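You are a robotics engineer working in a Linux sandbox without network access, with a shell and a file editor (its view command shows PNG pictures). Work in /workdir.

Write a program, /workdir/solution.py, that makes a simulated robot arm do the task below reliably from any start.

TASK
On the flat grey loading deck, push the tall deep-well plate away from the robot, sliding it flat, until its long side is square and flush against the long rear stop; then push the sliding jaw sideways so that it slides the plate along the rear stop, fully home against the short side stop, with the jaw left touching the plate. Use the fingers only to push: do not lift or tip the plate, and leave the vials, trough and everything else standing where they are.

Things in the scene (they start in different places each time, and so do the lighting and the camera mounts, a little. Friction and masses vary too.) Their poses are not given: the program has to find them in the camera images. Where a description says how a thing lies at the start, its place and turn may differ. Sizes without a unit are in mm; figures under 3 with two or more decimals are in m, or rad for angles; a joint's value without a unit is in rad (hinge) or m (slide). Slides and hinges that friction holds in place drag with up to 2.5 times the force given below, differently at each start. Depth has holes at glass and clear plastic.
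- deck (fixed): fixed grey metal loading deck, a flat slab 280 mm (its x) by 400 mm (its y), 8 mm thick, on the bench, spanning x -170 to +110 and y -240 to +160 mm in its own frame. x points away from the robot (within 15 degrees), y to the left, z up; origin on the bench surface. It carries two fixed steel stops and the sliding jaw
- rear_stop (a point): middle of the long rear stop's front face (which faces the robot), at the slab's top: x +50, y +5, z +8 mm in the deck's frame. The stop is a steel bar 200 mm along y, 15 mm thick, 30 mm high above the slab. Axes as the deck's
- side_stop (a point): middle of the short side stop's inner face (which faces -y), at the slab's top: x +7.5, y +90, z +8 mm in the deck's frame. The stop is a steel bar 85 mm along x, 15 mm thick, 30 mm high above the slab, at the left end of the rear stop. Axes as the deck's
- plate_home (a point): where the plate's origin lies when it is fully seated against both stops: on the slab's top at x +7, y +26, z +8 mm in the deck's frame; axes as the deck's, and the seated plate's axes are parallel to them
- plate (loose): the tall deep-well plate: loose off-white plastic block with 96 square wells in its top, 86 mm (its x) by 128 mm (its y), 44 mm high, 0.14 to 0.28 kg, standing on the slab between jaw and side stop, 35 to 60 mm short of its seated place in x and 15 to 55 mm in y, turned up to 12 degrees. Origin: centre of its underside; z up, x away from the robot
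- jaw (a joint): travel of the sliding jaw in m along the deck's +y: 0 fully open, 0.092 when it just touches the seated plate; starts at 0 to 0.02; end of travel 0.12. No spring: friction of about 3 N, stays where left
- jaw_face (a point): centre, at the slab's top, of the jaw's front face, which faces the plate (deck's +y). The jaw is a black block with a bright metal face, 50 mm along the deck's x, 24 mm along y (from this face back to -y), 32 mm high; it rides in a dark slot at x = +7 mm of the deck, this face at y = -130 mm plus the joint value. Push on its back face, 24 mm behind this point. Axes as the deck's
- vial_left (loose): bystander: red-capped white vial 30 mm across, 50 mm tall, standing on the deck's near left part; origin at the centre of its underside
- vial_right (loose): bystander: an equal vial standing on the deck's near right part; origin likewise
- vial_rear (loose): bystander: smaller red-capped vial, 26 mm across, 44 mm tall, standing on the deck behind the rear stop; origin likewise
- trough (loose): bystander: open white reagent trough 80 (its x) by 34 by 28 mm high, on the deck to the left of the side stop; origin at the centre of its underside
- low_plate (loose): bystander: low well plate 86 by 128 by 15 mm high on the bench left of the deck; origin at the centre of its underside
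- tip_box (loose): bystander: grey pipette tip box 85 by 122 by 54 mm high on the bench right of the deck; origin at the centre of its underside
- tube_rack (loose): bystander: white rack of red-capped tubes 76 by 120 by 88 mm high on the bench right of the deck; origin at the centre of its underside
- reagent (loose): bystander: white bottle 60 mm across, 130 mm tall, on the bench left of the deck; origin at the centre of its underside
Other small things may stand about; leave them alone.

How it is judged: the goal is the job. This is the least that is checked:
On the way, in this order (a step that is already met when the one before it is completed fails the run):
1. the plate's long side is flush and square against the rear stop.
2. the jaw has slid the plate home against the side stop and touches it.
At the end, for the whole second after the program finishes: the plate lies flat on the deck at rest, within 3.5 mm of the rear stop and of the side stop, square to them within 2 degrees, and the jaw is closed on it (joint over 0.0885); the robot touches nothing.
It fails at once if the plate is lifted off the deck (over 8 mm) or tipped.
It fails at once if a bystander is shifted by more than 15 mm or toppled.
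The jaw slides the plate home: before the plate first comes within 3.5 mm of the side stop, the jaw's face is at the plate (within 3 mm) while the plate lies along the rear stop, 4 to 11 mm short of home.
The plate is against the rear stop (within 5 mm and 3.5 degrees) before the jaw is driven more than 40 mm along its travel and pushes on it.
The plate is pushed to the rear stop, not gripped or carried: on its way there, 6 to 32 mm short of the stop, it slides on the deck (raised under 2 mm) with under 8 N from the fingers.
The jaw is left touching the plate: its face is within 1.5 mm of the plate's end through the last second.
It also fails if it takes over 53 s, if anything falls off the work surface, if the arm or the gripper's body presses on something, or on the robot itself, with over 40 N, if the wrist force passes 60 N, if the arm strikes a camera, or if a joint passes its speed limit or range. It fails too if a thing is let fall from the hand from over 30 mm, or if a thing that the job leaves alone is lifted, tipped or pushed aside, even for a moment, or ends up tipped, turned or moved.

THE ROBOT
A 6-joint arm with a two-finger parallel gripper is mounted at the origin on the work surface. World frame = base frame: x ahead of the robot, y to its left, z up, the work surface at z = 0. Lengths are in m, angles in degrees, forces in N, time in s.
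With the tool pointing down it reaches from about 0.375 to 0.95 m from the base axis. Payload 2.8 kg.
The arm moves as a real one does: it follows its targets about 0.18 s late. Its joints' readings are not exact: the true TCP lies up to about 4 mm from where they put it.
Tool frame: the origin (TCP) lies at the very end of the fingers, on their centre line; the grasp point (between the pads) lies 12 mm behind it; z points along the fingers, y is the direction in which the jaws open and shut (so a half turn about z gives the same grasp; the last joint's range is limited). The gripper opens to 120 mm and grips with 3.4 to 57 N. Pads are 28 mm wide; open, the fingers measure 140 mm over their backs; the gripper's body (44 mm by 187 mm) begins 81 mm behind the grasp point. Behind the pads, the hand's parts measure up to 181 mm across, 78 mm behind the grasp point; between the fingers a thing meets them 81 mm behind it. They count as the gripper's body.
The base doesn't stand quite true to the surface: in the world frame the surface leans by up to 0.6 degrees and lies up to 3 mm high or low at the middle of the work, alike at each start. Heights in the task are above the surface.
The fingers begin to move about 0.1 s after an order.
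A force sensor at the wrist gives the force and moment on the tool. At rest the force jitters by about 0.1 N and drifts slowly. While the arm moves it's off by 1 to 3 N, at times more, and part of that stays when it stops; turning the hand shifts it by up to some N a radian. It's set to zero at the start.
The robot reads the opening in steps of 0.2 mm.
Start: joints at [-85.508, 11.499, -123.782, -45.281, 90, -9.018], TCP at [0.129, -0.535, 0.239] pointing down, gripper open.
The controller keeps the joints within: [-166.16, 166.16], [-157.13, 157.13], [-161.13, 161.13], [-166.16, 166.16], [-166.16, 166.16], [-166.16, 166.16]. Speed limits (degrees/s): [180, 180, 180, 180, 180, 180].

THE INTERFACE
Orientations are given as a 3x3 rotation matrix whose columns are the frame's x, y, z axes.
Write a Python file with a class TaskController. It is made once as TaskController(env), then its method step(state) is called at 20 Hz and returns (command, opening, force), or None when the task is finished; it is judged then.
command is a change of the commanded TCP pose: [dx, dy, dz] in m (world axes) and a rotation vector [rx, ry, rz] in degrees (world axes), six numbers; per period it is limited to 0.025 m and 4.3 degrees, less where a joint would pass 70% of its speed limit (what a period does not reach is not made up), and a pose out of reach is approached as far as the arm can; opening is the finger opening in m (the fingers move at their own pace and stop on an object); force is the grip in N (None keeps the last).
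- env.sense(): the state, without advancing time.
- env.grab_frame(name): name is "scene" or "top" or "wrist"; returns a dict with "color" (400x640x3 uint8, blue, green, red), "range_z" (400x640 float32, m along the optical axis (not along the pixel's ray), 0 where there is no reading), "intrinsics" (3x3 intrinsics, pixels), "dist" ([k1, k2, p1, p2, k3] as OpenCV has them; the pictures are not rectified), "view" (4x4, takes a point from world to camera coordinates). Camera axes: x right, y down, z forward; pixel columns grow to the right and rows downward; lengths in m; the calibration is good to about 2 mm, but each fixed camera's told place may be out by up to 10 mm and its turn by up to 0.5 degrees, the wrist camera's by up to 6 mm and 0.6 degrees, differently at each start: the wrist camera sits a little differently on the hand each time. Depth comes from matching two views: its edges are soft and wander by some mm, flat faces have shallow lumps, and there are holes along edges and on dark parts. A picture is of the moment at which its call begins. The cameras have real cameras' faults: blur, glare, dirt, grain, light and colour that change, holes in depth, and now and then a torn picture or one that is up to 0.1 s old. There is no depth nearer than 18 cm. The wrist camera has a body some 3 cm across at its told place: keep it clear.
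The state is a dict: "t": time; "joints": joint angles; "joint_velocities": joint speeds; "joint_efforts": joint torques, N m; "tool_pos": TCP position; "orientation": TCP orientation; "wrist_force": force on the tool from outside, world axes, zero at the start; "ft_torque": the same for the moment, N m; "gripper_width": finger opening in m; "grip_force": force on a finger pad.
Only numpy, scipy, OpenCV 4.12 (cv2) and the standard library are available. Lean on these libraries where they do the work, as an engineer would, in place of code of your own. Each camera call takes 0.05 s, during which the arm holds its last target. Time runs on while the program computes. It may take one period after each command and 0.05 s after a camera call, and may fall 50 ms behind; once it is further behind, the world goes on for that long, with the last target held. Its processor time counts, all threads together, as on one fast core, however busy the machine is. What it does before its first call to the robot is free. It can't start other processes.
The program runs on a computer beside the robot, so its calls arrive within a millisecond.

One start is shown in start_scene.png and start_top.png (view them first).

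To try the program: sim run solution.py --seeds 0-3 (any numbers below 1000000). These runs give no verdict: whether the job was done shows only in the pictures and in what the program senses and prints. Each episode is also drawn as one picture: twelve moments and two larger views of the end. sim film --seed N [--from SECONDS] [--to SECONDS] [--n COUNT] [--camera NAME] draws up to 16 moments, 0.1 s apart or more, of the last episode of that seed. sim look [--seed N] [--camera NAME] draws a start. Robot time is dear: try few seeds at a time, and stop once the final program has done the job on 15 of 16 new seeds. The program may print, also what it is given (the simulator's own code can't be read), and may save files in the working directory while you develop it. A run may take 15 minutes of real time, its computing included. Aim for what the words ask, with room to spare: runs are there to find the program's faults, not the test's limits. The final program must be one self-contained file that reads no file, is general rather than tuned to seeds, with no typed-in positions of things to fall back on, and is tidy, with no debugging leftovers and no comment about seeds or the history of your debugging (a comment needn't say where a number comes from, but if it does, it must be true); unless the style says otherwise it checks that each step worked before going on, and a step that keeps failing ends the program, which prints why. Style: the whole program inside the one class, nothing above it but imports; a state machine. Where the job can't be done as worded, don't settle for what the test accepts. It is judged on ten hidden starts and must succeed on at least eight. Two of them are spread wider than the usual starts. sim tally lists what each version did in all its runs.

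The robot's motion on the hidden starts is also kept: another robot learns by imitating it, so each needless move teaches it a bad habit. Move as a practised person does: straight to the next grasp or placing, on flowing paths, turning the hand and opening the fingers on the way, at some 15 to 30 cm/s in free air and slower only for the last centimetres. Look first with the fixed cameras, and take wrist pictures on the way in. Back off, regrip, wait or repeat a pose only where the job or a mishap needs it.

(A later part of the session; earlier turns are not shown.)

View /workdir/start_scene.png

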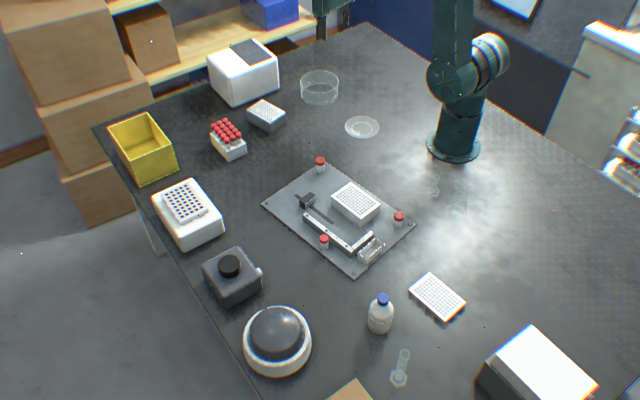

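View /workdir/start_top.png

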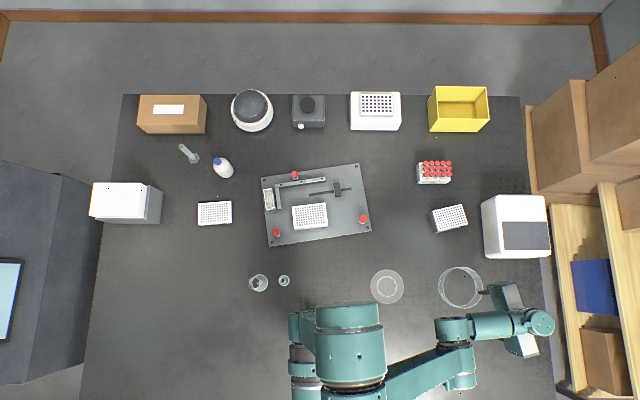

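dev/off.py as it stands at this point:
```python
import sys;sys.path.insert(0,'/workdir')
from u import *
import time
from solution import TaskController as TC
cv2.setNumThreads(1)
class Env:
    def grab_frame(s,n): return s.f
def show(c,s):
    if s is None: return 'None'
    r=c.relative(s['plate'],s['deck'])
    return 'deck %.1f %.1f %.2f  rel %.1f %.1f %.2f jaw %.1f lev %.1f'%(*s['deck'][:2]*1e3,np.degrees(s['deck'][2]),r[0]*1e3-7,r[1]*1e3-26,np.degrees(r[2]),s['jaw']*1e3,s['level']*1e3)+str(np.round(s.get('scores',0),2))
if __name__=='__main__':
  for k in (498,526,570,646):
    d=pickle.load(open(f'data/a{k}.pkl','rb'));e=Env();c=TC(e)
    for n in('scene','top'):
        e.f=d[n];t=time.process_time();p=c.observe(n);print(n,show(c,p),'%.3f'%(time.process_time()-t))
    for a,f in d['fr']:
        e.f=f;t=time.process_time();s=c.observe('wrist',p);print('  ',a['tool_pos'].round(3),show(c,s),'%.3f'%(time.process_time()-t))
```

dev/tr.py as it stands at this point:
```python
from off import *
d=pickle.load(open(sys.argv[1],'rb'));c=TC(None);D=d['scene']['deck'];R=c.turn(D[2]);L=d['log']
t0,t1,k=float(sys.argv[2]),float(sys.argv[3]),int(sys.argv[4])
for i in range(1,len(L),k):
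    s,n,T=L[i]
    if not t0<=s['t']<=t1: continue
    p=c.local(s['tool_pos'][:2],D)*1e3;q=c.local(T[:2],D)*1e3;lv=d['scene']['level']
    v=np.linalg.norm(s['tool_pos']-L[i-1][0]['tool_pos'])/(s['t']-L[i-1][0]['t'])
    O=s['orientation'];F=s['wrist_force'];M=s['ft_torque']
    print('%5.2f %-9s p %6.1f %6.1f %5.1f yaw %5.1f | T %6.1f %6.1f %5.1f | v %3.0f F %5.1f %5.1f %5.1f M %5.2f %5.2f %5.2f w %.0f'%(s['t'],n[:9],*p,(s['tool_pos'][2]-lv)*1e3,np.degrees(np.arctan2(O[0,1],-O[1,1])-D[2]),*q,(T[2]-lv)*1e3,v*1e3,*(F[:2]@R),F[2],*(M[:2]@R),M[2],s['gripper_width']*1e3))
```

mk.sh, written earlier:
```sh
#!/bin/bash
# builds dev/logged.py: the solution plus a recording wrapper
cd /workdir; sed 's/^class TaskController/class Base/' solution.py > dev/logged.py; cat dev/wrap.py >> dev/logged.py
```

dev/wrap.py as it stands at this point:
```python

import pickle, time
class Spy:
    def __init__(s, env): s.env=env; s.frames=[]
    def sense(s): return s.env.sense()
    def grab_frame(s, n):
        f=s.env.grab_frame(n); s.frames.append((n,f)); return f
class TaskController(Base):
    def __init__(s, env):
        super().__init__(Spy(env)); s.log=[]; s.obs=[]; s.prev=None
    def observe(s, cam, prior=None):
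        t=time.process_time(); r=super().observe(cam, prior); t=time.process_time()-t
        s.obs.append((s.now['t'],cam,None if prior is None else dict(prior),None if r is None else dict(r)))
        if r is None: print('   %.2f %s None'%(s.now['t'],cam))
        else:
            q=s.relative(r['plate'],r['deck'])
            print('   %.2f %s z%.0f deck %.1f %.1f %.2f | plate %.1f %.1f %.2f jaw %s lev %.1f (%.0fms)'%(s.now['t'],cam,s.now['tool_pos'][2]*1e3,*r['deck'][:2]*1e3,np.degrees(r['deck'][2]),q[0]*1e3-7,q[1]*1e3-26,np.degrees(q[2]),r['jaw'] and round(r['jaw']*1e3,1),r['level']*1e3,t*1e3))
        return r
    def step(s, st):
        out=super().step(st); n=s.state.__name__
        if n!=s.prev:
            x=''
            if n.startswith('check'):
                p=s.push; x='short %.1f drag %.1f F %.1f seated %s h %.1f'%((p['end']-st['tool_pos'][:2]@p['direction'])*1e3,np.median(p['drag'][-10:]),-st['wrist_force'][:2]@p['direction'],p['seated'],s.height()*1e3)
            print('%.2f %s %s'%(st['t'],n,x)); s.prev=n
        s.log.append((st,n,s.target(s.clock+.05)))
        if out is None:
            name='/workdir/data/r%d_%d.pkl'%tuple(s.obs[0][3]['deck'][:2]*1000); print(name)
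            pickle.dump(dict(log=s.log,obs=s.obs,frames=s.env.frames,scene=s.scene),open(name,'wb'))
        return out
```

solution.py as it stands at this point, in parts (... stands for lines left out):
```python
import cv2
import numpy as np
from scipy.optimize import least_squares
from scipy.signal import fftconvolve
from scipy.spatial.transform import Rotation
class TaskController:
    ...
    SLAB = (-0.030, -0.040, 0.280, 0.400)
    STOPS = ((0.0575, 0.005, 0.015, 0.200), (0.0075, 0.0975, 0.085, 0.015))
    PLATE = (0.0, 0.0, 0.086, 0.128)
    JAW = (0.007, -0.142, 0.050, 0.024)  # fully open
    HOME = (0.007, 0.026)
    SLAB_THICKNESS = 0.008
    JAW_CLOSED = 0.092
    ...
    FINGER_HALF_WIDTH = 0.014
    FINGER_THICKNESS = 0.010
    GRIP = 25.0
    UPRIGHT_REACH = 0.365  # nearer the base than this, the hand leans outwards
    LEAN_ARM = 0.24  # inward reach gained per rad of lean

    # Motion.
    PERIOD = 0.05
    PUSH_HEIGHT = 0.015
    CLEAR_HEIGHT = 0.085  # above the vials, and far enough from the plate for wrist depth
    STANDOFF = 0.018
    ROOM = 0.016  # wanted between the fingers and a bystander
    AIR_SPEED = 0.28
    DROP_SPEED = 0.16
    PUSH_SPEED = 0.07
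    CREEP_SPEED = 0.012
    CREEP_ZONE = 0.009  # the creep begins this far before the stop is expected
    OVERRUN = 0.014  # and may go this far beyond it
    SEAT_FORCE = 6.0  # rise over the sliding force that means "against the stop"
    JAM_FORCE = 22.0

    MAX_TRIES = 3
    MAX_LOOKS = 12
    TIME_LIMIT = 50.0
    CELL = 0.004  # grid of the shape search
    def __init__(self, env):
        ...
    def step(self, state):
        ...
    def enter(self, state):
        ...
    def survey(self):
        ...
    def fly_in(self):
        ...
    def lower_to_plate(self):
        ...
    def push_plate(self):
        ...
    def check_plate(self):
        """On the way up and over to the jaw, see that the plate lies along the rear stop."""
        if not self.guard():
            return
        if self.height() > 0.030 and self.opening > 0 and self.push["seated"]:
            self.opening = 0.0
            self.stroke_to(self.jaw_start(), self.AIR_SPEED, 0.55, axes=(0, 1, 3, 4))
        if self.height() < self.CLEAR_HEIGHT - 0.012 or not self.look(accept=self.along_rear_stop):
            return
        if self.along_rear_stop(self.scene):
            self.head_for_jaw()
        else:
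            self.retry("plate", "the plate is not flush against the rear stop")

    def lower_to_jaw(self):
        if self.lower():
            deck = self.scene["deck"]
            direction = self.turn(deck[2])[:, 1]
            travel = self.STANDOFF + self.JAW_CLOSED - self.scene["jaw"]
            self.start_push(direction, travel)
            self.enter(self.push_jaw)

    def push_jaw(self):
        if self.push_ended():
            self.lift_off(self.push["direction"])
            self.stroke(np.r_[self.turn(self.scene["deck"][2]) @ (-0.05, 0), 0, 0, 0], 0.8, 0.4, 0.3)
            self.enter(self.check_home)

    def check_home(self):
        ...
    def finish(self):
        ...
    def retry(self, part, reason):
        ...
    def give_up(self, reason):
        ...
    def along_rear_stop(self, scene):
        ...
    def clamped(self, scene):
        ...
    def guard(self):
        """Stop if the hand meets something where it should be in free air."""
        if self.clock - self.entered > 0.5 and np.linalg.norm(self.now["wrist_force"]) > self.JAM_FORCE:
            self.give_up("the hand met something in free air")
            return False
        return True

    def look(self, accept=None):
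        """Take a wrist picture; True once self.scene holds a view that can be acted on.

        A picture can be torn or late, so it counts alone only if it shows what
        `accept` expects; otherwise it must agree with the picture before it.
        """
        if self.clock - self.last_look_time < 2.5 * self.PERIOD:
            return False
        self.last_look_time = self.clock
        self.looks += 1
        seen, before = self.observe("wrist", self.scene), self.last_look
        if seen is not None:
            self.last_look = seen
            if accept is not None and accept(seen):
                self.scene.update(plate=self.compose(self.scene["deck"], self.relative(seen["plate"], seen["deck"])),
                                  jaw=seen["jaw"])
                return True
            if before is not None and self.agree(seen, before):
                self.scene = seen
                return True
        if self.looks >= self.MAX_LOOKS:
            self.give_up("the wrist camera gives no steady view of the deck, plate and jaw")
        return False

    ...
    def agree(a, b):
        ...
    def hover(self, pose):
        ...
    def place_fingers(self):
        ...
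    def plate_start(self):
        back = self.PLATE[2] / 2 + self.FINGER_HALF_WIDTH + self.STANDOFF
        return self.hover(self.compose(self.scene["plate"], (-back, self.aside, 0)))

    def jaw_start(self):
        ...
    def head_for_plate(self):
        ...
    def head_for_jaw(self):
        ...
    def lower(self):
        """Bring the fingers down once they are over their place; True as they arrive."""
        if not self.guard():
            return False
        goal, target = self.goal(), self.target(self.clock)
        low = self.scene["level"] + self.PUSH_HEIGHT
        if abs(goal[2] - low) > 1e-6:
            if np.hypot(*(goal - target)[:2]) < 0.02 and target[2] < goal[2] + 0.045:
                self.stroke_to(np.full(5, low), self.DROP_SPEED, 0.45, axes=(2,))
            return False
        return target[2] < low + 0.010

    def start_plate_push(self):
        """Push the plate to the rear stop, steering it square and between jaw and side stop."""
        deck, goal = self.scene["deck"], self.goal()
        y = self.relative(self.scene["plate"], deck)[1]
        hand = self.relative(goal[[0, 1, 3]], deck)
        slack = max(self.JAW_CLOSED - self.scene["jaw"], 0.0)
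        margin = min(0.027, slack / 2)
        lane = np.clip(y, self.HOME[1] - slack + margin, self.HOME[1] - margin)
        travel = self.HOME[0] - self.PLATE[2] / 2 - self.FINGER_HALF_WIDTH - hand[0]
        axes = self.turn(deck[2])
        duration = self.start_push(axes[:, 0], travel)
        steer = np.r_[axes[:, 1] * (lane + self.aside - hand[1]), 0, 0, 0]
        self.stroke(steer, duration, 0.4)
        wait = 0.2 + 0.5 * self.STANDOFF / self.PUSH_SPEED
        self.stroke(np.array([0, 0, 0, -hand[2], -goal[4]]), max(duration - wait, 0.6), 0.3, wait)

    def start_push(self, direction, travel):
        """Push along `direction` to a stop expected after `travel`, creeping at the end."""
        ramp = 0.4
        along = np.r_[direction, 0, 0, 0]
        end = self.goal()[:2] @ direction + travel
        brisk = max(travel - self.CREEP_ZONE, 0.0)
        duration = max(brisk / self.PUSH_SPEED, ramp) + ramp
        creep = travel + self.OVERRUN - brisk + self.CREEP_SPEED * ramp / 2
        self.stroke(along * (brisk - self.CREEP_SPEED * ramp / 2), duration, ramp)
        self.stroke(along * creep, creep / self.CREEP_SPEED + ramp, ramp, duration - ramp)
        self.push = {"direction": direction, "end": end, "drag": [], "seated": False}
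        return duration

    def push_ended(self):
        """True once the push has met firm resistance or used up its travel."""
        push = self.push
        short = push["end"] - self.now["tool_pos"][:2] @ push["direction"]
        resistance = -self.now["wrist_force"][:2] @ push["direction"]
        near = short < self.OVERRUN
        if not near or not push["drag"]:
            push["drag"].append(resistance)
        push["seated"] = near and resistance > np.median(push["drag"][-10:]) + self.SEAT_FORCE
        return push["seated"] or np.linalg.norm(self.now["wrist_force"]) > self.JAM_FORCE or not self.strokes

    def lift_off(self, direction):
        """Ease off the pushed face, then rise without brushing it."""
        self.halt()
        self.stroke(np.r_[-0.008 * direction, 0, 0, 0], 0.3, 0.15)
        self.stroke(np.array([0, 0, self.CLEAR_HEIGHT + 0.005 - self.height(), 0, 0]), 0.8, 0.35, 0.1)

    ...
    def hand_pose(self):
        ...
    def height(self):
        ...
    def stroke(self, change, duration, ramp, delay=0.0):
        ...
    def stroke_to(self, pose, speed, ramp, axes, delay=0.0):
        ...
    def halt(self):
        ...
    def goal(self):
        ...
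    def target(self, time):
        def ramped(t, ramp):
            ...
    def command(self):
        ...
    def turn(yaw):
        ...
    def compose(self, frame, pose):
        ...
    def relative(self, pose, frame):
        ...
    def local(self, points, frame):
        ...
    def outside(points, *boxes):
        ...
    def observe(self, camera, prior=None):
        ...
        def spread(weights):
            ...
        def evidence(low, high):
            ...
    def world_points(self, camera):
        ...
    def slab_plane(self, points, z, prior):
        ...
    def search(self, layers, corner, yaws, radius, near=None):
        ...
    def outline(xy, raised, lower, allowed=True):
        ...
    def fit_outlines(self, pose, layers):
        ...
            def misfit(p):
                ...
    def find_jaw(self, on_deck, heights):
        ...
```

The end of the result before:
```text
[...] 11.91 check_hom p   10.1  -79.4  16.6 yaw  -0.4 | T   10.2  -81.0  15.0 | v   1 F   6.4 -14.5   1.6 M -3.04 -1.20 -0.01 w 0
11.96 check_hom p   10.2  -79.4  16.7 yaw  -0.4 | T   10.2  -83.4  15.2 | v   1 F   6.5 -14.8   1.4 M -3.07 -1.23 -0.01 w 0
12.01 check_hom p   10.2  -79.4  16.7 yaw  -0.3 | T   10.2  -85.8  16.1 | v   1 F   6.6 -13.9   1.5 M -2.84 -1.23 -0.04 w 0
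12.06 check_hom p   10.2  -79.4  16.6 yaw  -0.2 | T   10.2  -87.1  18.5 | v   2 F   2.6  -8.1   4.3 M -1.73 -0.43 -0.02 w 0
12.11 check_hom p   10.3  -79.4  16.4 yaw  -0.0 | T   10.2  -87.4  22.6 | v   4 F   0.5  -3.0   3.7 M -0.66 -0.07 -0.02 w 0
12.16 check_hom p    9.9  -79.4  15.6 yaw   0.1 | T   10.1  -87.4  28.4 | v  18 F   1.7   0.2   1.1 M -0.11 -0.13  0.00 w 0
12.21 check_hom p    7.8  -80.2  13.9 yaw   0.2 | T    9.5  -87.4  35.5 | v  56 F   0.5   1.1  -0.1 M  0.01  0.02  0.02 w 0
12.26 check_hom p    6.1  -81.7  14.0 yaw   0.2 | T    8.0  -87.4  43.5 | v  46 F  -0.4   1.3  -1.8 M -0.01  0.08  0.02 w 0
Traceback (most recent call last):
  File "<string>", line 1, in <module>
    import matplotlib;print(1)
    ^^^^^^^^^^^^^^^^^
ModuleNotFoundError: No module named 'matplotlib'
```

```bash
cd /workdir; python3 - <<'E'
s=open('solution.py').read()
def rep(a,b):
    global s
    assert s.count(a)==1,a
    s=s.replace(a,b)
def between(a,b,new):
    global s
    i=s.index(a);j=s.index(b,i);s=s[:i]+new+s[j:]
between("    SEAT_FORCE","\n    MAX_TRIES","""    PLATE_FORCE = 7.0  # N; well above what it takes to slide the plate
    JAW_FORCE = 14.0  # N; well above the drag of jaw and plate together
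    JAM_FORCE = 28.0  # N
""")
rep("STANDOFF = 0.018","STANDOFF = 0.020")
rep("CLEAR_HEIGHT = 0.085","CLEAR_HEIGHT = 0.090")
rep("OVERRUN = 0.014  # and may go this far beyond it","OVERRUN = 0.018  # the stop must be met within this of where it is expected")
between("    def start_push","    def lift_off",'''    def start_push(self, direction, travel, force):
        """Push along `direction` to a stop expected after `travel`; returns when the creep begins."""
        ramp = 0.4
        along = np.r_[direction, 0, 0, 0]
        self.push = {"direction": direction, "end": self.goal()[:2] @ direction + travel,
                     "force": force, "short": np.inf, "seated": False}
        brisk = max(travel - self.CREEP_ZONE - self.CREEP_SPEED * ramp / 2, 0.0)
        duration = max(brisk / self.PUSH_SPEED, ramp) + ramp
        creep = travel - brisk + 2 * self.OVERRUN  # with room for the arm's give
        self.stroke(along * brisk, duration, ramp)
        self.stroke(along * creep, creep / self.CREEP_SPEED + ramp, ramp, duration - ramp)
        return duration

    def push_ended(self):
        """True once the hand has stalled against firm resistance, jammed or gone too far."""
        push, force = self.push, self.now["wrist_force"]
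        short = push["end"] - self.now["tool_pos"][:2] @ push["direction"]
        stalled = push["short"] - short < 0.5 * self.CREEP_SPEED * self.PERIOD
        push["short"] = short
        resistance = -force[:2] @ push["direction"]
        firm = resistance > push["force"] + (0 if stalled else 6)
        push["seated"] = firm and abs(short) < self.OVERRUN
        return firm or np.linalg.norm(force) > self.JAM_FORCE or short < -self.OVERRUN or not self.strokes

''')
rep("; returns when the creep begins.","; returns the brisk part's duration.")
rep("self.start_push(direction, travel)\n","self.start_push(direction, travel, self.JAW_FORCE)\n")
rep("self.start_push(axes[:, 0], travel)","self.start_push(axes[:, 0], travel, self.PLATE_FORCE)")
rep("-0.008 * direction, 0, 0, 0], 0.3, 0.15)","-0.010 * direction, 0, 0, 0], 0.3, 0.15)")
rep("0.8, 0.35, 0.1)","0.85, 0.35, 0.15)")
rep("0.8, 0.4, 0.3)","0.8, 0.4, 0.35)")
between("        goal, target = self.goal(), self.target(self.clock)\n        low","    def start_plate_push",'''        goal, target = self.goal(), self.target(self.clock)
        low = self.scene["level"] + self.PUSH_HEIGHT
        if goal[2] < low + 0.001:
            return target[2] < low + 0.010
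        soon_there = np.hypot(*(goal - self.target(self.clock + 0.3))[:2]) < 0.002
        if soon_there and target[2] < goal[2] + 0.045:
            self.stroke_to(np.full(5, low), self.DROP_SPEED, 0.45, axes=(2,))
        return False

''')
rep("""        return self.hover(self.compose(self.scene["plate"], (-back, self.aside, 0)))
""","""        lean = self.hover(self.compose(self.scene["plate"], (-back, self.aside, 0)))[4]
        back += 0.03 * np.tan(lean)  # leaning fingers overhang their tips at the plate's top edge
        return self.hover(self.compose(self.scene["plate"], (-back, self.aside, 0)))
""")
between("                self.scene.update(plate=","                return True",'''                deck = self.scene["deck"]
                if np.hypot(*(seen["deck"] - deck)[:2]) < 0.006:
                    deck = seen["deck"]
                plate = self.compose(deck, self.relative(seen["plate"], seen["deck"]))
                self.scene.update(deck=deck, plate=plate, jaw=seen["jaw"])
''')
rep("self.CLEAR_HEIGHT - 0.012 or","self.CLEAR_HEIGHT - 0.010 or")
open('solution.py','w').write(s)
w=open('dev/wrap.py').read().replace("drag %.1f ","").replace("np.median(p['drag'][-10:]),","")
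w=w.replace("print(name)","print(name,'j3 min %.1f'%min(l[0]['joints'][2] for l in s.log),'aside',s.aside,'open %.3f'%[l[0]['gripper_width'] for l in s.log if l[1]=='push_plate'][0])")
open('dev/wrap.py','w').write(w)
E
cat > dev/reach.py <<'E'
from off import *
from scipy.spatial.transform import Rotation as Ro
def j3(p):
    r=np.sqrt(p[0]**2+p[1]**2-.0862**2);a=p[4]
    u=r-(.1999*np.cos(a)-.2401*np.sin(a));v=p[2]+.2401*np.cos(a)+.1999*np.sin(a)-.3299
    return np.degrees(np.arccos((u*u+v*v-.4193**2-.369**2)/(2*.4193*.369)))
for dx,dy,yaw in((.49,0,0),(.46,0,0),(.43,0,0),(.44,.15,.25),(.46,-.1,-.2)):
    c=TC(None);c.base=np.array([.128,-.534,.238,-1.335,0]);D=np.array([dx,dy,yaw])
    c.scene=dict(deck=D,plate=c.compose(D,np.array([-.085,0,.3])),jaw=0,level=.008);c.bystanders=np.zeros((0,2));c.head_for_plate()
    P=np.array([c.target(t) for t in np.arange(0,5,.05)]);g=c.goal()
    print(g,'min r %.3f'%np.hypot(P[:,0],P[:,1]).min(),'j3 %.1f'%max(map(j3,P)),'%.1f'%max(j3(g-[0,0,z,0,0]) for z in np.arange(0,.076,.005)))
E
python3 dev/reach.py; dev/mk.sh; sim run dev/logged.py --seeds 2-5
```

```text
[ 0.3275 -0.024   0.098   0.3     0.1526] min r 0.314 j3 157.8 158.4
[ 0.2938 -0.0251  0.098   0.3     0.2923] min r 0.287 j3 156.3 157.8
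[ 0.2598 -0.0264  0.098   0.3     0.4328] min r 0.258 j3 154.6 156.8
[0.2855 0.0847 0.098  0.55   0.28  ] min r 0.256 j3 156.5 157.8
[ 0.2936 -0.0915  0.098   0.1     0.2396] min r 0.307 j3 156.9 158.1
seed 2: ran (14.67 s, 0.17 s of it while the program computed)
  peaks (forces smoothed over 0.04 s; joint_speed as a share of its limit): {'wrist_N': 18.06, 'joint_speed': 0.29}
  printed:
       0.00 top z237 deck 570.0 -26.0 -12.00 | plate -71.3 -31.5 0.00 jaw 4.6 lev 17.7 (207ms)
    0.00 fly_in 
       2.52 wrist z237 deck 553.1 -25.2 -11.52 | plate -68.2 -34.7 -2.91 jaw 6.1 lev 6.3 (67ms)
       2.67 wrist z227 deck 553.0 -25.6 -11.53 | plate -68.1 -34.4 -2.88 jaw 5.9 lev 6.4 (36ms)
    2.67 lower_to_plate 
    3.77 push_plate 
    6.62 check_plate short -4.8 F 7.9 seated True h 16.0
       7.52 wrist z87 deck 553.4 -26.7 -11.55 | plate 0.9 -35.2 -0.01 jaw 7.8 lev 6.5 (39ms)
    7.52 lower_to_jaw 
    8.72 push_jaw 
    12.17 check_home short -1.4 F 14.1 seated True h 18.0
       13.17 wrist z94 deck 553.5 -26.3 -11.56 | plate 0.8 -0.7 0.04 jaw 92.4 lev 6.3 (39ms)
    Done: the plate is home against both stops with the jaw closed on it.
    13.17 finish 
    /workdir/data/r570_-25.pkl j3 min -149.9 aside 0 open 0.080
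seed 3: ran (13.87 s, 0.17 s of it while the program computed)
  peaks (forces smoothed over 0.04 s; joint_speed as a share of its limit): {'wrist_N': 17.38, 'joint_speed': 0.39}
  printed:
       0.00 top z237 deck 494.0 34.0 3.00 | plate -67.8 -38.8 -27.00 jaw 15.8 lev 15.6 (218ms)
    0.00 fly_in 
       2.58 wrist z237 deck 492.2 45.7 2.77 | plate -69.6 -39.8 -26.81 jaw 14.8 lev 10.1 (75ms)
       2.73 wrist z228 deck 492.3 45.3 2.78 | plate -69.5 -39.5 -26.51 jaw 15.0 lev 9.8 (36ms)
    2.73 lower_to_plate 
    3.83 push_plate 
    6.22 check_plate short 0.2 F 8.5 seated True h 16.0
       7.17 wrist z94 deck 492.2 43.2 2.77 | plate 0.7 -41.4 -0.07 jaw 15.9 lev 9.8 (34ms)
    7.17 lower_to_jaw 
    8.28 push_jaw 
    11.32 check_home short 0.8 F 14.7 seated True h 17.5
       12.32 wrist z98 deck 491.8 43.2 2.84 | plate 0.7 -0.8 -0.20 jaw 91.6 lev 10.4 (57ms)
    Done: the plate is home against both stops with the jaw closed on it.
    12.32 finish 
    /workdir/data/r494_34.pkl j3 min -158.2 aside 0 open 0.080
seed 4: ran (14.14 s, 0.14 s of it while the program computed)
  peaks (forces smoothed over 0.04 s; joint_speed as a share of its limit): {'wrist_N': 16.84, 'joint_speed': 0.29}
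  printed:
       0.00 top z237 deck 562.0 114.0 -12.00 | plate -75.8 -48.8 -15.00 jaw 14.3 lev 0.5 (197ms)
    0.00 fly_in 
       2.94 wrist z237 deck 563.4 116.3 -11.24 | plate -74.7 -47.5 -14.60 jaw 17.5 lev 1.9 (71ms)
       3.09 wrist z227 deck 563.6 115.7 -11.32 | plate -74.4 -46.7 -14.29 jaw 18.0 lev 1.6 (35ms)
    3.09 lower_to_plate 
    4.19 push_plate 
    6.74 check_plate short -0.2 F 7.8 seated True h 16.1
       7.64 wrist z82 deck 564.3 113.4 -11.32 | plate 1.0 -48.4 0.08 jaw 19.5 lev 2.0 (41ms)
    7.64 lower_to_jaw 
    8.74 push_jaw 
    11.59 check_home short 0.8 F 14.8 seated True h 16.8
       12.59 wrist z89 deck 563.7 113.6 -11.27 | plate 0.6 -0.5 -0.01 jaw 92.0 lev 2.5 (36ms)
    Done: the plate is home against both stops with the jaw closed on it.
    12.59 finish 
    /workdir/data/r562_113.pkl j3 min -152.9 aside 0 open 0.080
seed 5: ran (14.21 s, 0.16 s of it while the program computed)
  peaks (forces smoothed over 0.04 s; joint_speed as a share of its limit): {'wrist_N': 20.62, 'joint_speed': 0.24}
  printed:
       0.00 top z237 deck 626.0 50.0 -6.00 | plate -60.6 -51.7 -3.00 jaw 1.9 lev 4.7 (200ms)
    0.00 fly_in 
       2.76 wrist z238 deck 628.9 49.6 -6.01 | plate -61.6 -51.6 -3.93 jaw 0.9 lev 3.2 (50ms)
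       2.91 wrist z228 deck 629.2 49.5 -6.03 | plate -61.8 -51.1 -3.65 jaw 1.4 lev 3.1 (37ms)
    2.91 lower_to_plate 
    4.01 push_plate 
    6.06 check_plate short 4.3 F 10.1 seated True h 15.9
       7.01 wrist z87 deck 629.4 49.1 -6.02 | plate 1.0 -52.7 0.14 jaw 2.7 lev 3.2 (41ms)
    7.01 lower_to_jaw 
    8.11 push_jaw 
    11.66 check_home short -1.3 F 14.8 seated True h 18.0
       12.66 wrist z91 deck 629.5 49.5 -5.98 | plate 0.9 -0.6 0.10 jaw 91.9 lev 3.4 (70ms)
    Done: the plate is home against both stops with the jaw closed on it.
    12.66 finish 
    /workdir/data/r626_50.pkl j3 min -145.6 aside 0 open 0.080
seed 2 drawn, picture: /workdir/pics/film_16_2.png
seed 3 drawn, picture: /workdir/pics/film_16_3.png
seed 4 drawn, picture: /workdir/pics/film_16_4.png
seed 5 drawn, picture: /workdir/pics/film_16_5.png
4 run
```

View /workdir/pics/film_16_3.png

```bash
cd /workdir; sim film --seed 3 --from 3.7 --to 7.0 --n 12 --camera wrist; python3 dev/tr.py data/r494_34.pkl 3.2 7.2 2; python3 dev/tr.py data/r626_50.pkl 3.5 6.8 2
```

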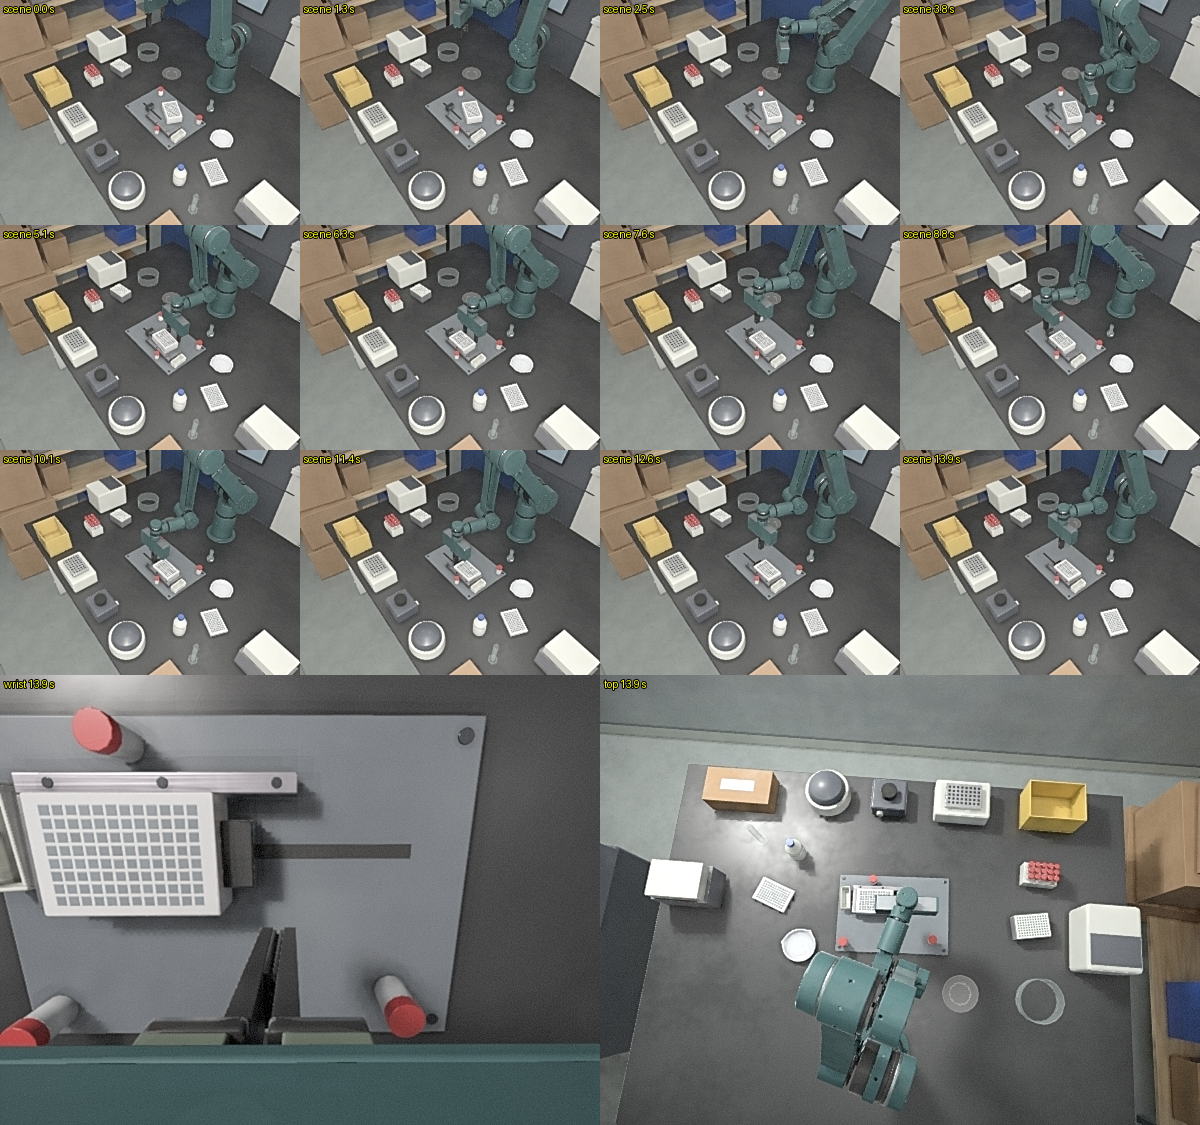

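```text
picture: /workdir/pics/part_0_3.png
 3.27 lower_to_ p -124.4   15.1 138.3 yaw -26.6 | T -130.6   22.2  95.5 | v 164 F   0.1   0.6  -0.5 M  0.02  0.02  0.01 w 80
 3.38 lower_to_ p -124.1   17.8 122.3 yaw -26.5 | T -130.8   23.0  78.7 | v 164 F  -0.4  -0.2  -0.1 M  0.02  0.03 -0.01 w 80
 3.48 lower_to_ p -124.0   19.7 105.8 yaw -26.4 | T -130.8   23.0  62.1 | v 167 F  -0.1   0.5   0.3 M  0.01  0.02 -0.00 w 80
 3.58 lower_to_ p -123.8   20.6  88.9 yaw -26.4 | T -130.8   23.0  46.0 | v 170 F  -1.0   0.4   0.3 M  0.02  0.03 -0.01 w 80
 3.67 lower_to_ p -124.2   21.0  71.9 yaw -26.4 | T -130.8   23.0  31.5 | v 171 F   0.0  -0.1   0.1 M  0.00  0.00  0.00 w 80
 3.77 lower_to_ p -127.3   21.5  54.9 yaw -26.4 | T -130.8   23.0  21.3 | v 172 F  -0.1  -0.2   0.2 M  0.00  0.05 -0.00 w 80
 3.88 push_plat p -128.2   21.7  40.1 yaw -26.4 | T -130.5   22.8  16.1 | v 139 F  -0.3   0.0  -0.5 M -0.00  0.01 -0.01 w 80
 3.98 push_plat p -128.5   21.7  28.8 yaw -26.4 | T -128.2   21.7  15.0 | v 101 F  -0.3  -0.7   0.1 M  0.01  0.02  0.00 w 80
 4.08 push_plat p -128.2   21.7  22.2 yaw -26.4 | T -123.5   19.4  15.0 | v  55 F  -0.8  -0.2  -0.4 M  0.01  0.04  0.00 w 80
 4.17 push_plat p -126.5   21.3  19.3 yaw -26.4 | T -116.8   16.1  15.0 | v  32 F  -0.5   0.1  -1.0 M -0.00  0.08  0.01 w 80
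 4.28 push_plat p -121.5   20.2  18.5 yaw -26.3 | T -109.8   12.7  15.0 | v  48 F   0.8   0.2   0.8 M  0.02 -0.01  0.01 w 80
 4.38 push_plat p -118.3   17.3  15.6 yaw -26.1 | T -102.8    9.2  15.0 | v  64 F  -0.2  -0.2  -0.0 M  0.01  0.02 -0.00 w 80
 4.47 push_plat p -111.8   13.3  15.4 yaw -25.1 | T  -95.9    5.8  15.0 | v  76 F  -1.0   0.4   0.0 M  0.00  0.16 -0.06 w 80
 4.58 push_plat p -104.8    9.6  15.6 yaw -22.9 | T  -88.9    2.4  15.0 | v  80 F  -0.8   0.5  -0.1 M  0.02  0.09 -0.02 w 80
 4.67 push_plat p  -97.9    6.1  15.6 yaw -19.9 | T  -81.9   -1.1  15.0 | v  77 F  -0.7   0.1  -0.3 M  0.02  0.10 -0.01 w 80
 4.78 push_plat p  -91.0    2.6  15.6 yaw -16.6 | T  -74.9   -4.5  15.0 | v  77 F  -1.1  -0.1  -1.0 M  0.02  0.10 -0.02 w 80
 4.88 push_plat p  -84.1   -0.9  15.6 yaw -13.1 | T  -68.2   -7.8  15.0 | v  77 F  -0.4   1.0  -1.1 M  0.02  0.10 -0.02 w 80
 4.97 push_plat p  -77.2   -4.4  15.5 yaw  -9.7 | T  -63.0  -10.1  15.0 | v  77 F  -1.1   0.3  -0.6 M  0.01  0.10 -0.02 w 80
 5.08 push_plat p  -70.7   -7.7  15.6 yaw  -6.2 | T  -60.0  -11.2  15.0 | v  71 F   0.4  -1.0  -0.5 M  0.01  0.07 -0.01 w 80
 5.17 push_plat p  -65.4  -10.2  15.6 yaw  -3.3 | T  -58.5  -11.4  15.0 | v  54 F  -0.5  -0.8  -0.6 M  0.01  0.07 -0.00 w 80
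 5.28 push_plat p  -62.0  -11.6  15.6 yaw  -1.4 | T  -57.3  -11.4  15.0 | v  33 F  -0.3  -0.1  -0.7 M  0.00  0.07 -0.01 w 80
 5.38 push_plat p  -59.9  -12.3  15.6 yaw  -0.5 | T  -56.1  -11.4  15.0 | v  19 F  -0.6  -0.2  -0.6 M  0.02  0.10 -0.02 w 80
 5.47 push_plat p  -58.3  -12.6  15.7 yaw  -0.2 | T  -54.9  -11.4  15.0 | v  15 F  -0.9   0.0  -1.0 M  0.00  0.10  0.00 w 80
 5.58 push_plat p  -56.8  -12.9  15.8 yaw  -0.1 | T  -53.7  -11.4  15.0 | v  15 F  -0.7  -0.1  -0.6 M  0.00  0.11  0.01 w 80
 5.67 push_plat p  -55.4  -12.9  15.9 yaw  -0.1 | T  -52.5  -11.4  15.0 | v  14 F  -0.4  -0.2  -0.4 M  0.01  0.10  0.00 w 80
 5.78 push_plat p  -54.1  -13.1  16.0 yaw  -0.1 | T  -51.3  -11.4  15.0 | v  13 F  -0.3  -0.2  -0.7 M  0.01  0.10  0.00 w 80
 5.88 push_plat p  -52.9  -13.2  16.0 yaw  -0.1 | T  -50.1  -11.4  15.0 | v  12 F  -0.8   0.4  -0.8 M  0.02  0.12  0.01 w 80
 5.97 push_plat p  -51.6  -13.4  16.0 yaw  -0.1 | T  -48.9  -11.4  15.0 | v  13 F  -0.4   0.1  -0.7 M  0.02  0.12  0.00 w 80
 6.08 push_plat p  -50.4  -13.6  16.0 yaw  -0.1 | T  -47.7  -11.4  15.0 | v  12 F  -0.8  -0.1  -0.5 M  0.02  0.11  0.00 w 80
 6.17 push_plat p  -49.7  -13.7  16.0 yaw  -0.1 | T  -46.5  -11.4  15.0 | v   2 F  -5.5   0.6   4.7 M  0.17  1.05  0.02 w 80
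 6.28 check_pla p  -49.7  -13.7  16.0 yaw  -0.1 | T  -51.7  -13.7  15.0 | v   1 F -11.5   1.2  11.4 M  0.34  2.21  0.10 w 80
 6.38 check_pla p  -49.7  -13.7  16.0 yaw  -0.1 | T  -57.7  -13.7  15.1 | v   0 F -12.1   1.5  11.7 M  0.36  2.30  0.10 w 80
 6.47 check_pla p  -49.8  -13.7  16.1 yaw  -0.1 | T  -59.7  -13.7  18.4 | v   2 F  -1.9   0.2  -1.8 M  0.06  0.34 -0.02 w 80
 6.58 check_pla p  -51.4  -14.5  18.4 yaw  -0.0 | T  -59.7  -13.7  28.0 | v  35 F   0.4   0.1   0.9 M  0.00 -0.05  0.00 w 80
 6.67 check_pla p  -57.3  -14.4  19.3 yaw  -0.0 | T  -59.7  -13.7  42.7 | v  53 F  -1.2   0.5  -2.0 M  0.01  0.11 -0.00 w 80
 6.78 check_pla p  -57.4  -14.8  28.5 yaw  -0.0 | T  -59.7  -13.7  58.5 | v  95 F   0.0   0.5  -0.9 M -0.00  0.03  0.00 w 80
 6.88 check_pla p  -57.3  -14.9  41.5 yaw  -0.1 | T  -59.4  -14.5  74.1 | v 141 F  -0.5  -0.1  -0.9 M -0.00  0.01 -0.00 w 80
 6.97 check_pla p  -57.1  -15.0  56.7 yaw  -0.0 | T  -57.3  -19.3  86.7 | v 154 F   0.1   0.5  -0.5 M  0.01  0.01 -0.00 w 74
 7.08 check_pla p  -56.4  -16.1  72.0 yaw  -0.0 | T  -52.4  -30.4  92.9 | v 153 F  -0.1  -0.1   0.1 M  0.03  0.02  0.00 w 49
 7.17 lower_to_ p  -56.8  -20.1  84.0 yaw   0.0 | T  -44.6  -48.3  94.0 | v 114 F  -0.8   0.2   0.0 M  0.04  0.02 -0.00 w 21
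 3.56 lower_to_ p -128.4  -21.3 123.6 yaw  -3.3 | T -131.9  -20.1  78.3 | v 178 F   0.4  -0.8   0.3 M -0.01  0.02  0.01 w 80
 3.66 lower_to_ p -127.8  -20.9 106.3 yaw  -3.4 | T -131.9  -20.1  62.0 | v 171 F  -0.4   0.1  -0.7 M -0.02  0.01  0.00 w 80
 3.76 lower_to_ p -127.3  -20.8  89.5 yaw  -3.4 | T -131.9  -20.1  46.0 | v 168 F   0.3  -0.7   0.0 M -0.02  0.03  0.02 w 80
 3.86 lower_to_ p -128.1  -20.7  72.5 yaw  -3.4 | T -131.9  -20.1  31.5 | v 171 F   0.9  -0.5  -0.4 M -0.01  0.01  0.02 w 80
 3.96 lower_to_ p -130.5  -20.8  55.4 yaw  -3.5 | T -131.9  -20.1  21.3 | v 172 F   0.3  -0.3   0.1 M -0.01  0.02  0.01 w 80
 4.06 push_plat p -131.9  -20.8  40.2 yaw  -3.5 | T -131.5  -20.2  16.1 | v 140 F   0.1  -0.2   0.5 M -0.02  0.03  0.02 w 80
 4.16 push_plat p -131.9  -20.8  29.2 yaw  -3.5 | T -129.2  -20.3  15.0 | v 101 F  -0.4  -0.5  -0.9 M -0.02  0.02  0.01 w 80
 4.26 push_plat p -131.2  -20.8  22.4 yaw  -3.5 | T -124.5  -20.7  15.0 | v  60 F   0.1   0.4   0.0 M -0.01  0.04  0.00 w 80
 4.36 push_plat p -128.9  -20.7  19.0 yaw  -3.5 | T -117.9  -21.1  15.0 | v  38 F  -0.1  -0.2   0.1 M -0.01  0.06  0.01 w 80
 4.46 push_plat p -122.7  -20.8  19.2 yaw  -3.5 | T -110.9  -21.6  15.0 | v  74 F  -0.2   0.7   0.8 M  0.00  0.03  0.00 w 80
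 4.56 push_plat p -117.2  -20.7  18.3 yaw  -3.5 | T -103.9  -22.1  15.0 | v  50 F  -0.4  -0.3  -0.2 M -0.03  0.03  0.01 w 80
 4.66 push_plat p -111.5  -20.6  17.3 yaw  -3.4 | T  -96.9  -22.6  15.0 | v  63 F  -0.2  -0.2   0.4 M -0.04  0.12 -0.00 w 80
 4.76 push_plat p -105.0  -21.0  16.8 yaw  -3.0 | T  -89.9  -23.1  15.0 | v  66 F  -0.9   0.6   0.5 M  0.01  0.13  0.01 w 80
 4.86 push_plat p  -98.2  -22.2  16.4 yaw  -2.7 | T  -82.9  -23.6  15.0 | v  69 F  -1.3   0.4   0.8 M -0.01  0.13  0.01 w 80
 4.96 push_plat p  -91.3  -23.5  16.2 yaw  -2.3 | T  -75.9  -24.1  15.0 | v  71 F  -1.3   0.0   0.3 M -0.01  0.12  0.02 w 80
 5.06 push_plat p  -84.4  -24.4  16.0 yaw  -1.8 | T  -69.2  -24.6  15.0 | v  70 F  -0.8   0.2   0.7 M -0.01  0.13  0.01 w 80
 5.16 push_plat p  -77.4  -25.1  16.0 yaw  -1.4 | T  -64.0  -24.9  15.0 | v  69 F   0.3  -0.3   0.9 M -0.02  0.12  0.02 w 80
 5.26 push_plat p  -70.9  -25.7  15.9 yaw  -0.9 | T  -60.8  -25.1  15.0 | v  64 F  -0.0  -0.4   0.0 M -0.01  0.10  0.01 w 80
 5.36 push_plat p  -65.7  -26.1  15.8 yaw  -0.5 | T  -59.3  -25.1  15.0 | v  49 F  -0.4   0.2  -0.5 M -0.01  0.08  0.01 w 80
 5.46 push_plat p  -62.2  -26.3  15.8 yaw  -0.2 | T  -58.1  -25.1  15.0 | v  31 F  -0.3  -0.0  -0.9 M -0.04  0.08  0.02 w 80
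 5.56 push_plat p  -60.1  -26.4  15.8 yaw  -0.1 | T  -56.9  -25.1  15.0 | v  19 F  -0.1  -0.5  -0.4 M -0.03  0.10  0.00 w 80
 5.66 push_plat p  -58.6  -26.4  15.9 yaw  -0.1 | T  -55.7  -25.1  15.0 | v  15 F  -0.6  -0.6  -0.7 M -0.05  0.11  0.01 w 80
 5.76 push_plat p  -57.2  -26.4  15.9 yaw  -0.1 | T  -54.5  -25.1  15.0 | v  13 F  -0.6  -0.5  -0.4 M -0.03  0.10  0.01 w 80
 5.86 push_plat p  -55.9  -26.4  15.9 yaw  -0.0 | T  -53.3  -25.1  15.0 | v  13 F  -0.6  -0.6   0.2 M -0.02  0.11  0.01 w 80
 5.96 push_plat p  -54.7  -26.5  16.0 yaw  -0.0 | T  -52.1  -25.1  15.0 | v  12 F  -1.9  -0.4   0.9 M -0.05  0.40  0.10 w 80
 6.06 check_pla p  -54.5  -26.5  15.9 yaw   0.1 | T  -54.8  -26.5  15.0 | v   2 F -10.1  -2.2   9.4 M -0.07  1.97  0.36 w 80
 6.16 check_pla p  -54.4  -26.5  15.9 yaw   0.2 | T  -59.5  -26.5  15.0 | v   0 F -15.0  -3.1  14.6 M -0.07  2.92  0.47 w 80
 6.26 check_pla p  -54.3  -26.6  15.8 yaw   0.2 | T  -64.2  -26.5  16.1 | v   1 F -13.7  -1.0  13.3 M  0.30  2.73  0.48 w 80
 6.36 check_pla p  -56.3  -27.7  15.1 yaw  -0.0 | T  -64.5  -26.5  22.4 | v  38 F   0.4  -0.2  -0.3 M  0.01  0.00  0.01 w 80
 6.46 check_pla p  -62.7  -27.8  13.7 yaw  -0.0 | T  -64.5  -26.5  34.9 | v  78 F  -0.1  -0.3  -1.8 M -0.01  0.05 -0.00 w 80
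 6.56 check_pla p  -63.2  -27.7  21.2 yaw  -0.0 | T  -64.5  -26.5  50.6 | v 112 F   0.2  -1.3  -0.5 M -0.01  0.02  0.01 w 80
 6.66 check_pla p  -62.7  -27.8  33.8 yaw  -0.0 | T  -64.5  -26.6  66.4 | v 127 F   1.1  -0.1   0.1 M -0.04  0.02  0.01 w 80
 6.76 check_pla p  -62.4  -27.9  48.5 yaw  -0.0 | T  -63.4  -29.0  81.2 | v 152 F  -0.4  -1.8  -0.5 M -0.03  0.00  0.01 w 80
```

View /workdir/pics/part_0_3.png

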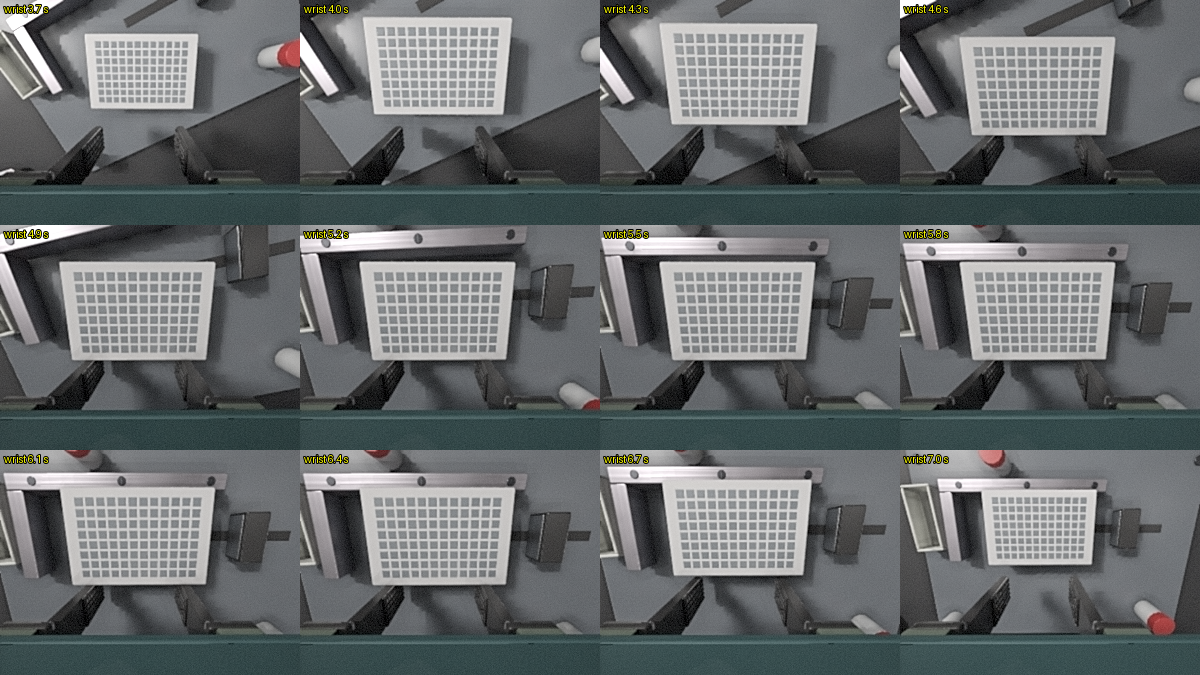

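```bash
cd /workdir; python3 - <<'E'
s=open('solution.py').read()
def rep(a,b):
    global s
    assert s.count(a)==1,a
    s=s.replace(a,b)
def between(a,b,new):
    global s
    i=s.index(a);j=s.index(b,i);s=s[:i]+new+s[j:]
between("    def start_plate_push","    def start_push",'''    def choose_lane(self):
        """Where along the rear stop to land the plate: as straight ahead as clears jaw and side stop."""
        start = self.relative(self.scene["plate"], self.scene["deck"])
        slack = max(self.JAW_CLOSED - self.scene["jaw"], 0.0)
        lanes = self.HOME[1] - np.linspace(min(0.027, slack / 2), max(slack - 0.014, slack / 2), 12)
        jaw = np.add(self.JAW, (0, self.scene["jaw"], 0, 0))
        ends = np.array([(x, y) for x in np.linspace(-0.5, 0.5, 15) for y in (-0.5, 0.5)]) * self.PLATE[2:]

        def room(lane):
            path = np.linspace(start, (self.HOME[0], lane, 0), 20)
            swept = np.vstack([pose[:2] + ends @ self.turn(pose[2]).T for pose in path])
            return min(self.outside(swept, self.STOPS[1], jaw).min(), self.ROOM)

        return max(sorted(lanes, key=lambda lane: abs(lane - start[1])), key=room)

    def start_plate_push(self):
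        """Meet the plate's long side head on, then turn it square while pushing it to the rear stop."""
        goal, axes = self.goal(), self.turn(self.scene["deck"][2])
        x, y, yaw = self.relative(goal[[0, 1, 3]], self.scene["deck"])
        travel = self.HOME[0] - self.PLATE[2] / 2 - self.FINGER_HALF_WIDTH - x
        duration = self.start_push(axes[:, 0], travel, self.PLATE_FORCE)
        meeting = self.STANDOFF * np.sin(yaw)
        steering = self.choose_lane() + self.aside - y - meeting
        wait = self.STANDOFF / self.PUSH_SPEED + self.PERIOD
        self.stroke(np.r_[axes[:, 1] * meeting, 0, 0, 0], wait + 0.3, 0.3)
        self.stroke(np.r_[axes[:, 1] * steering, 0, -yaw, -goal[4]], max(duration - wait, 0.6), 0.3, wait)

''')
rep("0.85, 0.35, 0.15)","0.85, 0.35, 0.22)")
rep("0.8, 0.4, 0.35)","0.8, 0.4, 0.45)")
rep("# wanted between the fingers and a bystander","# wanted around the fingers and the moving plate")
open('solution.py','w').write(s)
E
cat > dev/lane.py <<'E'
from off import *
c=TC(None)
for y,a,q in ((-10,-14,12),(-3,35,10),(-3,-35,10),(-40,-27,15),(-52,-4,2),(-62,-30,20),(-62,30,20),(-35,0,8)):
    c.scene=dict(deck=np.zeros(3),plate=np.array([-.068,.026+y/1e3,np.radians(a)]),jaw=q/1e3);t=time.time();print(y,a,q,round(c.choose_lane()*1e3-26,1),round(time.time()-t,3))
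E
python3 dev/lane.py; dev/mk.sh; cp dev/logged.py dev/fault.py; cat >> dev/fault.py <<'E'
    UPRIGHT_REACH=0.41
    def push_ended(s):
        r=Base.push_ended(s); k='plate' if s.state==s.push_plate else 'jaw'
        if s.tries[k]==0 and s.push['short']<0.016:
            s.push['seated']=True; return True
        return r
E
sim run dev/fault.py --seeds 3
```

```text
-10 -14 12 -30.5 0.002
-3 35 10 -68.0 0.002
-3 -35 10 -38.2 0.002
-40 -27 15 -40.1 0.002
-52 -4 2 -53.7 0.002
-62 -30 20 -27.0 0.002
-62 30 20 -41.1 0.002
-35 0 8 -34.8 0.002
seed 3: ran (20.62 s, 0.07 s of it while the program computed)
  peaks (forces smoothed over 0.04 s; joint_speed as a share of its limit): {'wrist_N': 19.68, 'joint_speed': 0.3}
  printed:
       0.00 top z237 deck 494.0 34.0 3.00 | plate -67.8 -38.8 -27.00 jaw 15.8 lev 15.6 (117ms)
    0.00 fly_in 
       2.47 wrist z237 deck 493.0 45.5 2.70 | plate -69.7 -39.9 -26.48 jaw 15.4 lev 10.2 (66ms)
       2.62 wrist z228 deck 493.0 45.0 2.68 | plate -69.5 -39.5 -26.40 jaw 15.8 lev 9.7 (35ms)
    2.62 lower_to_plate 
    3.72 push_plate 
    5.17 check_plate short 15.8 F 0.4 seated True h 14.6
       6.17 wrist z91 deck 492.2 43.1 2.63 | plate -8.7 -41.8 -0.34 jaw 16.6 lev 9.7 (38ms)
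       6.32 wrist z101 deck 492.2 43.3 2.73 | plate -8.8 -42.0 -0.45 jaw 16.2 lev 9.8 (37ms)
    Trying again: the plate is not flush against the rear stop.
    6.32 fly_in 
       6.47 wrist z104 deck 492.0 43.2 2.71 | plate -8.8 -41.8 -0.52 jaw 16.1 lev 10.0 (39ms)
       6.62 wrist z107 deck 491.9 43.4 2.76 | plate -8.9 -42.3 -0.48 jaw 15.5 lev 10.3 (36ms)
    6.62 lower_to_plate 
    7.92 push_plate 
    9.77 check_plate short -0.2 F 8.3 seated True h 15.9
       10.77 wrist z91 deck 492.1 43.0 2.74 | plate 1.1 -41.4 0.07 jaw 16.2 lev 9.8 (37ms)
    10.77 lower_to_jaw 
    11.87 push_jaw 
    13.52 check_home short 14.9 F 4.7 seated True h 17.3
       14.57 wrist z97 deck 491.9 43.2 2.83 | plate 0.7 -12.8 -0.00 jaw 79.7 lev 10.5 (46ms)
       14.72 wrist z103 deck 491.6 43.5 2.82 | plate 0.9 -13.0 -0.22 jaw 79.5 lev 10.4 (34ms)
    Trying again: the jaw has not brought the plate home.
    14.72 lower_to_jaw 
    15.72 push_jaw 
    18.02 check_home short 1.3 F 15.0 seated True h 17.1
       19.07 wrist z97 deck 491.9 43.1 2.77 | plate 0.7 -0.7 0.08 jaw 92.2 lev 10.4 (70ms)
    Done: the plate is home against both stops with the jaw closed on it.
    19.07 finish 
    /workdir/data/r494_34.pkl j3 min -151.8 aside 0 open 0.080
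seed 3 drawn, picture: /workdir/pics/film_17_3.png
1 run
```

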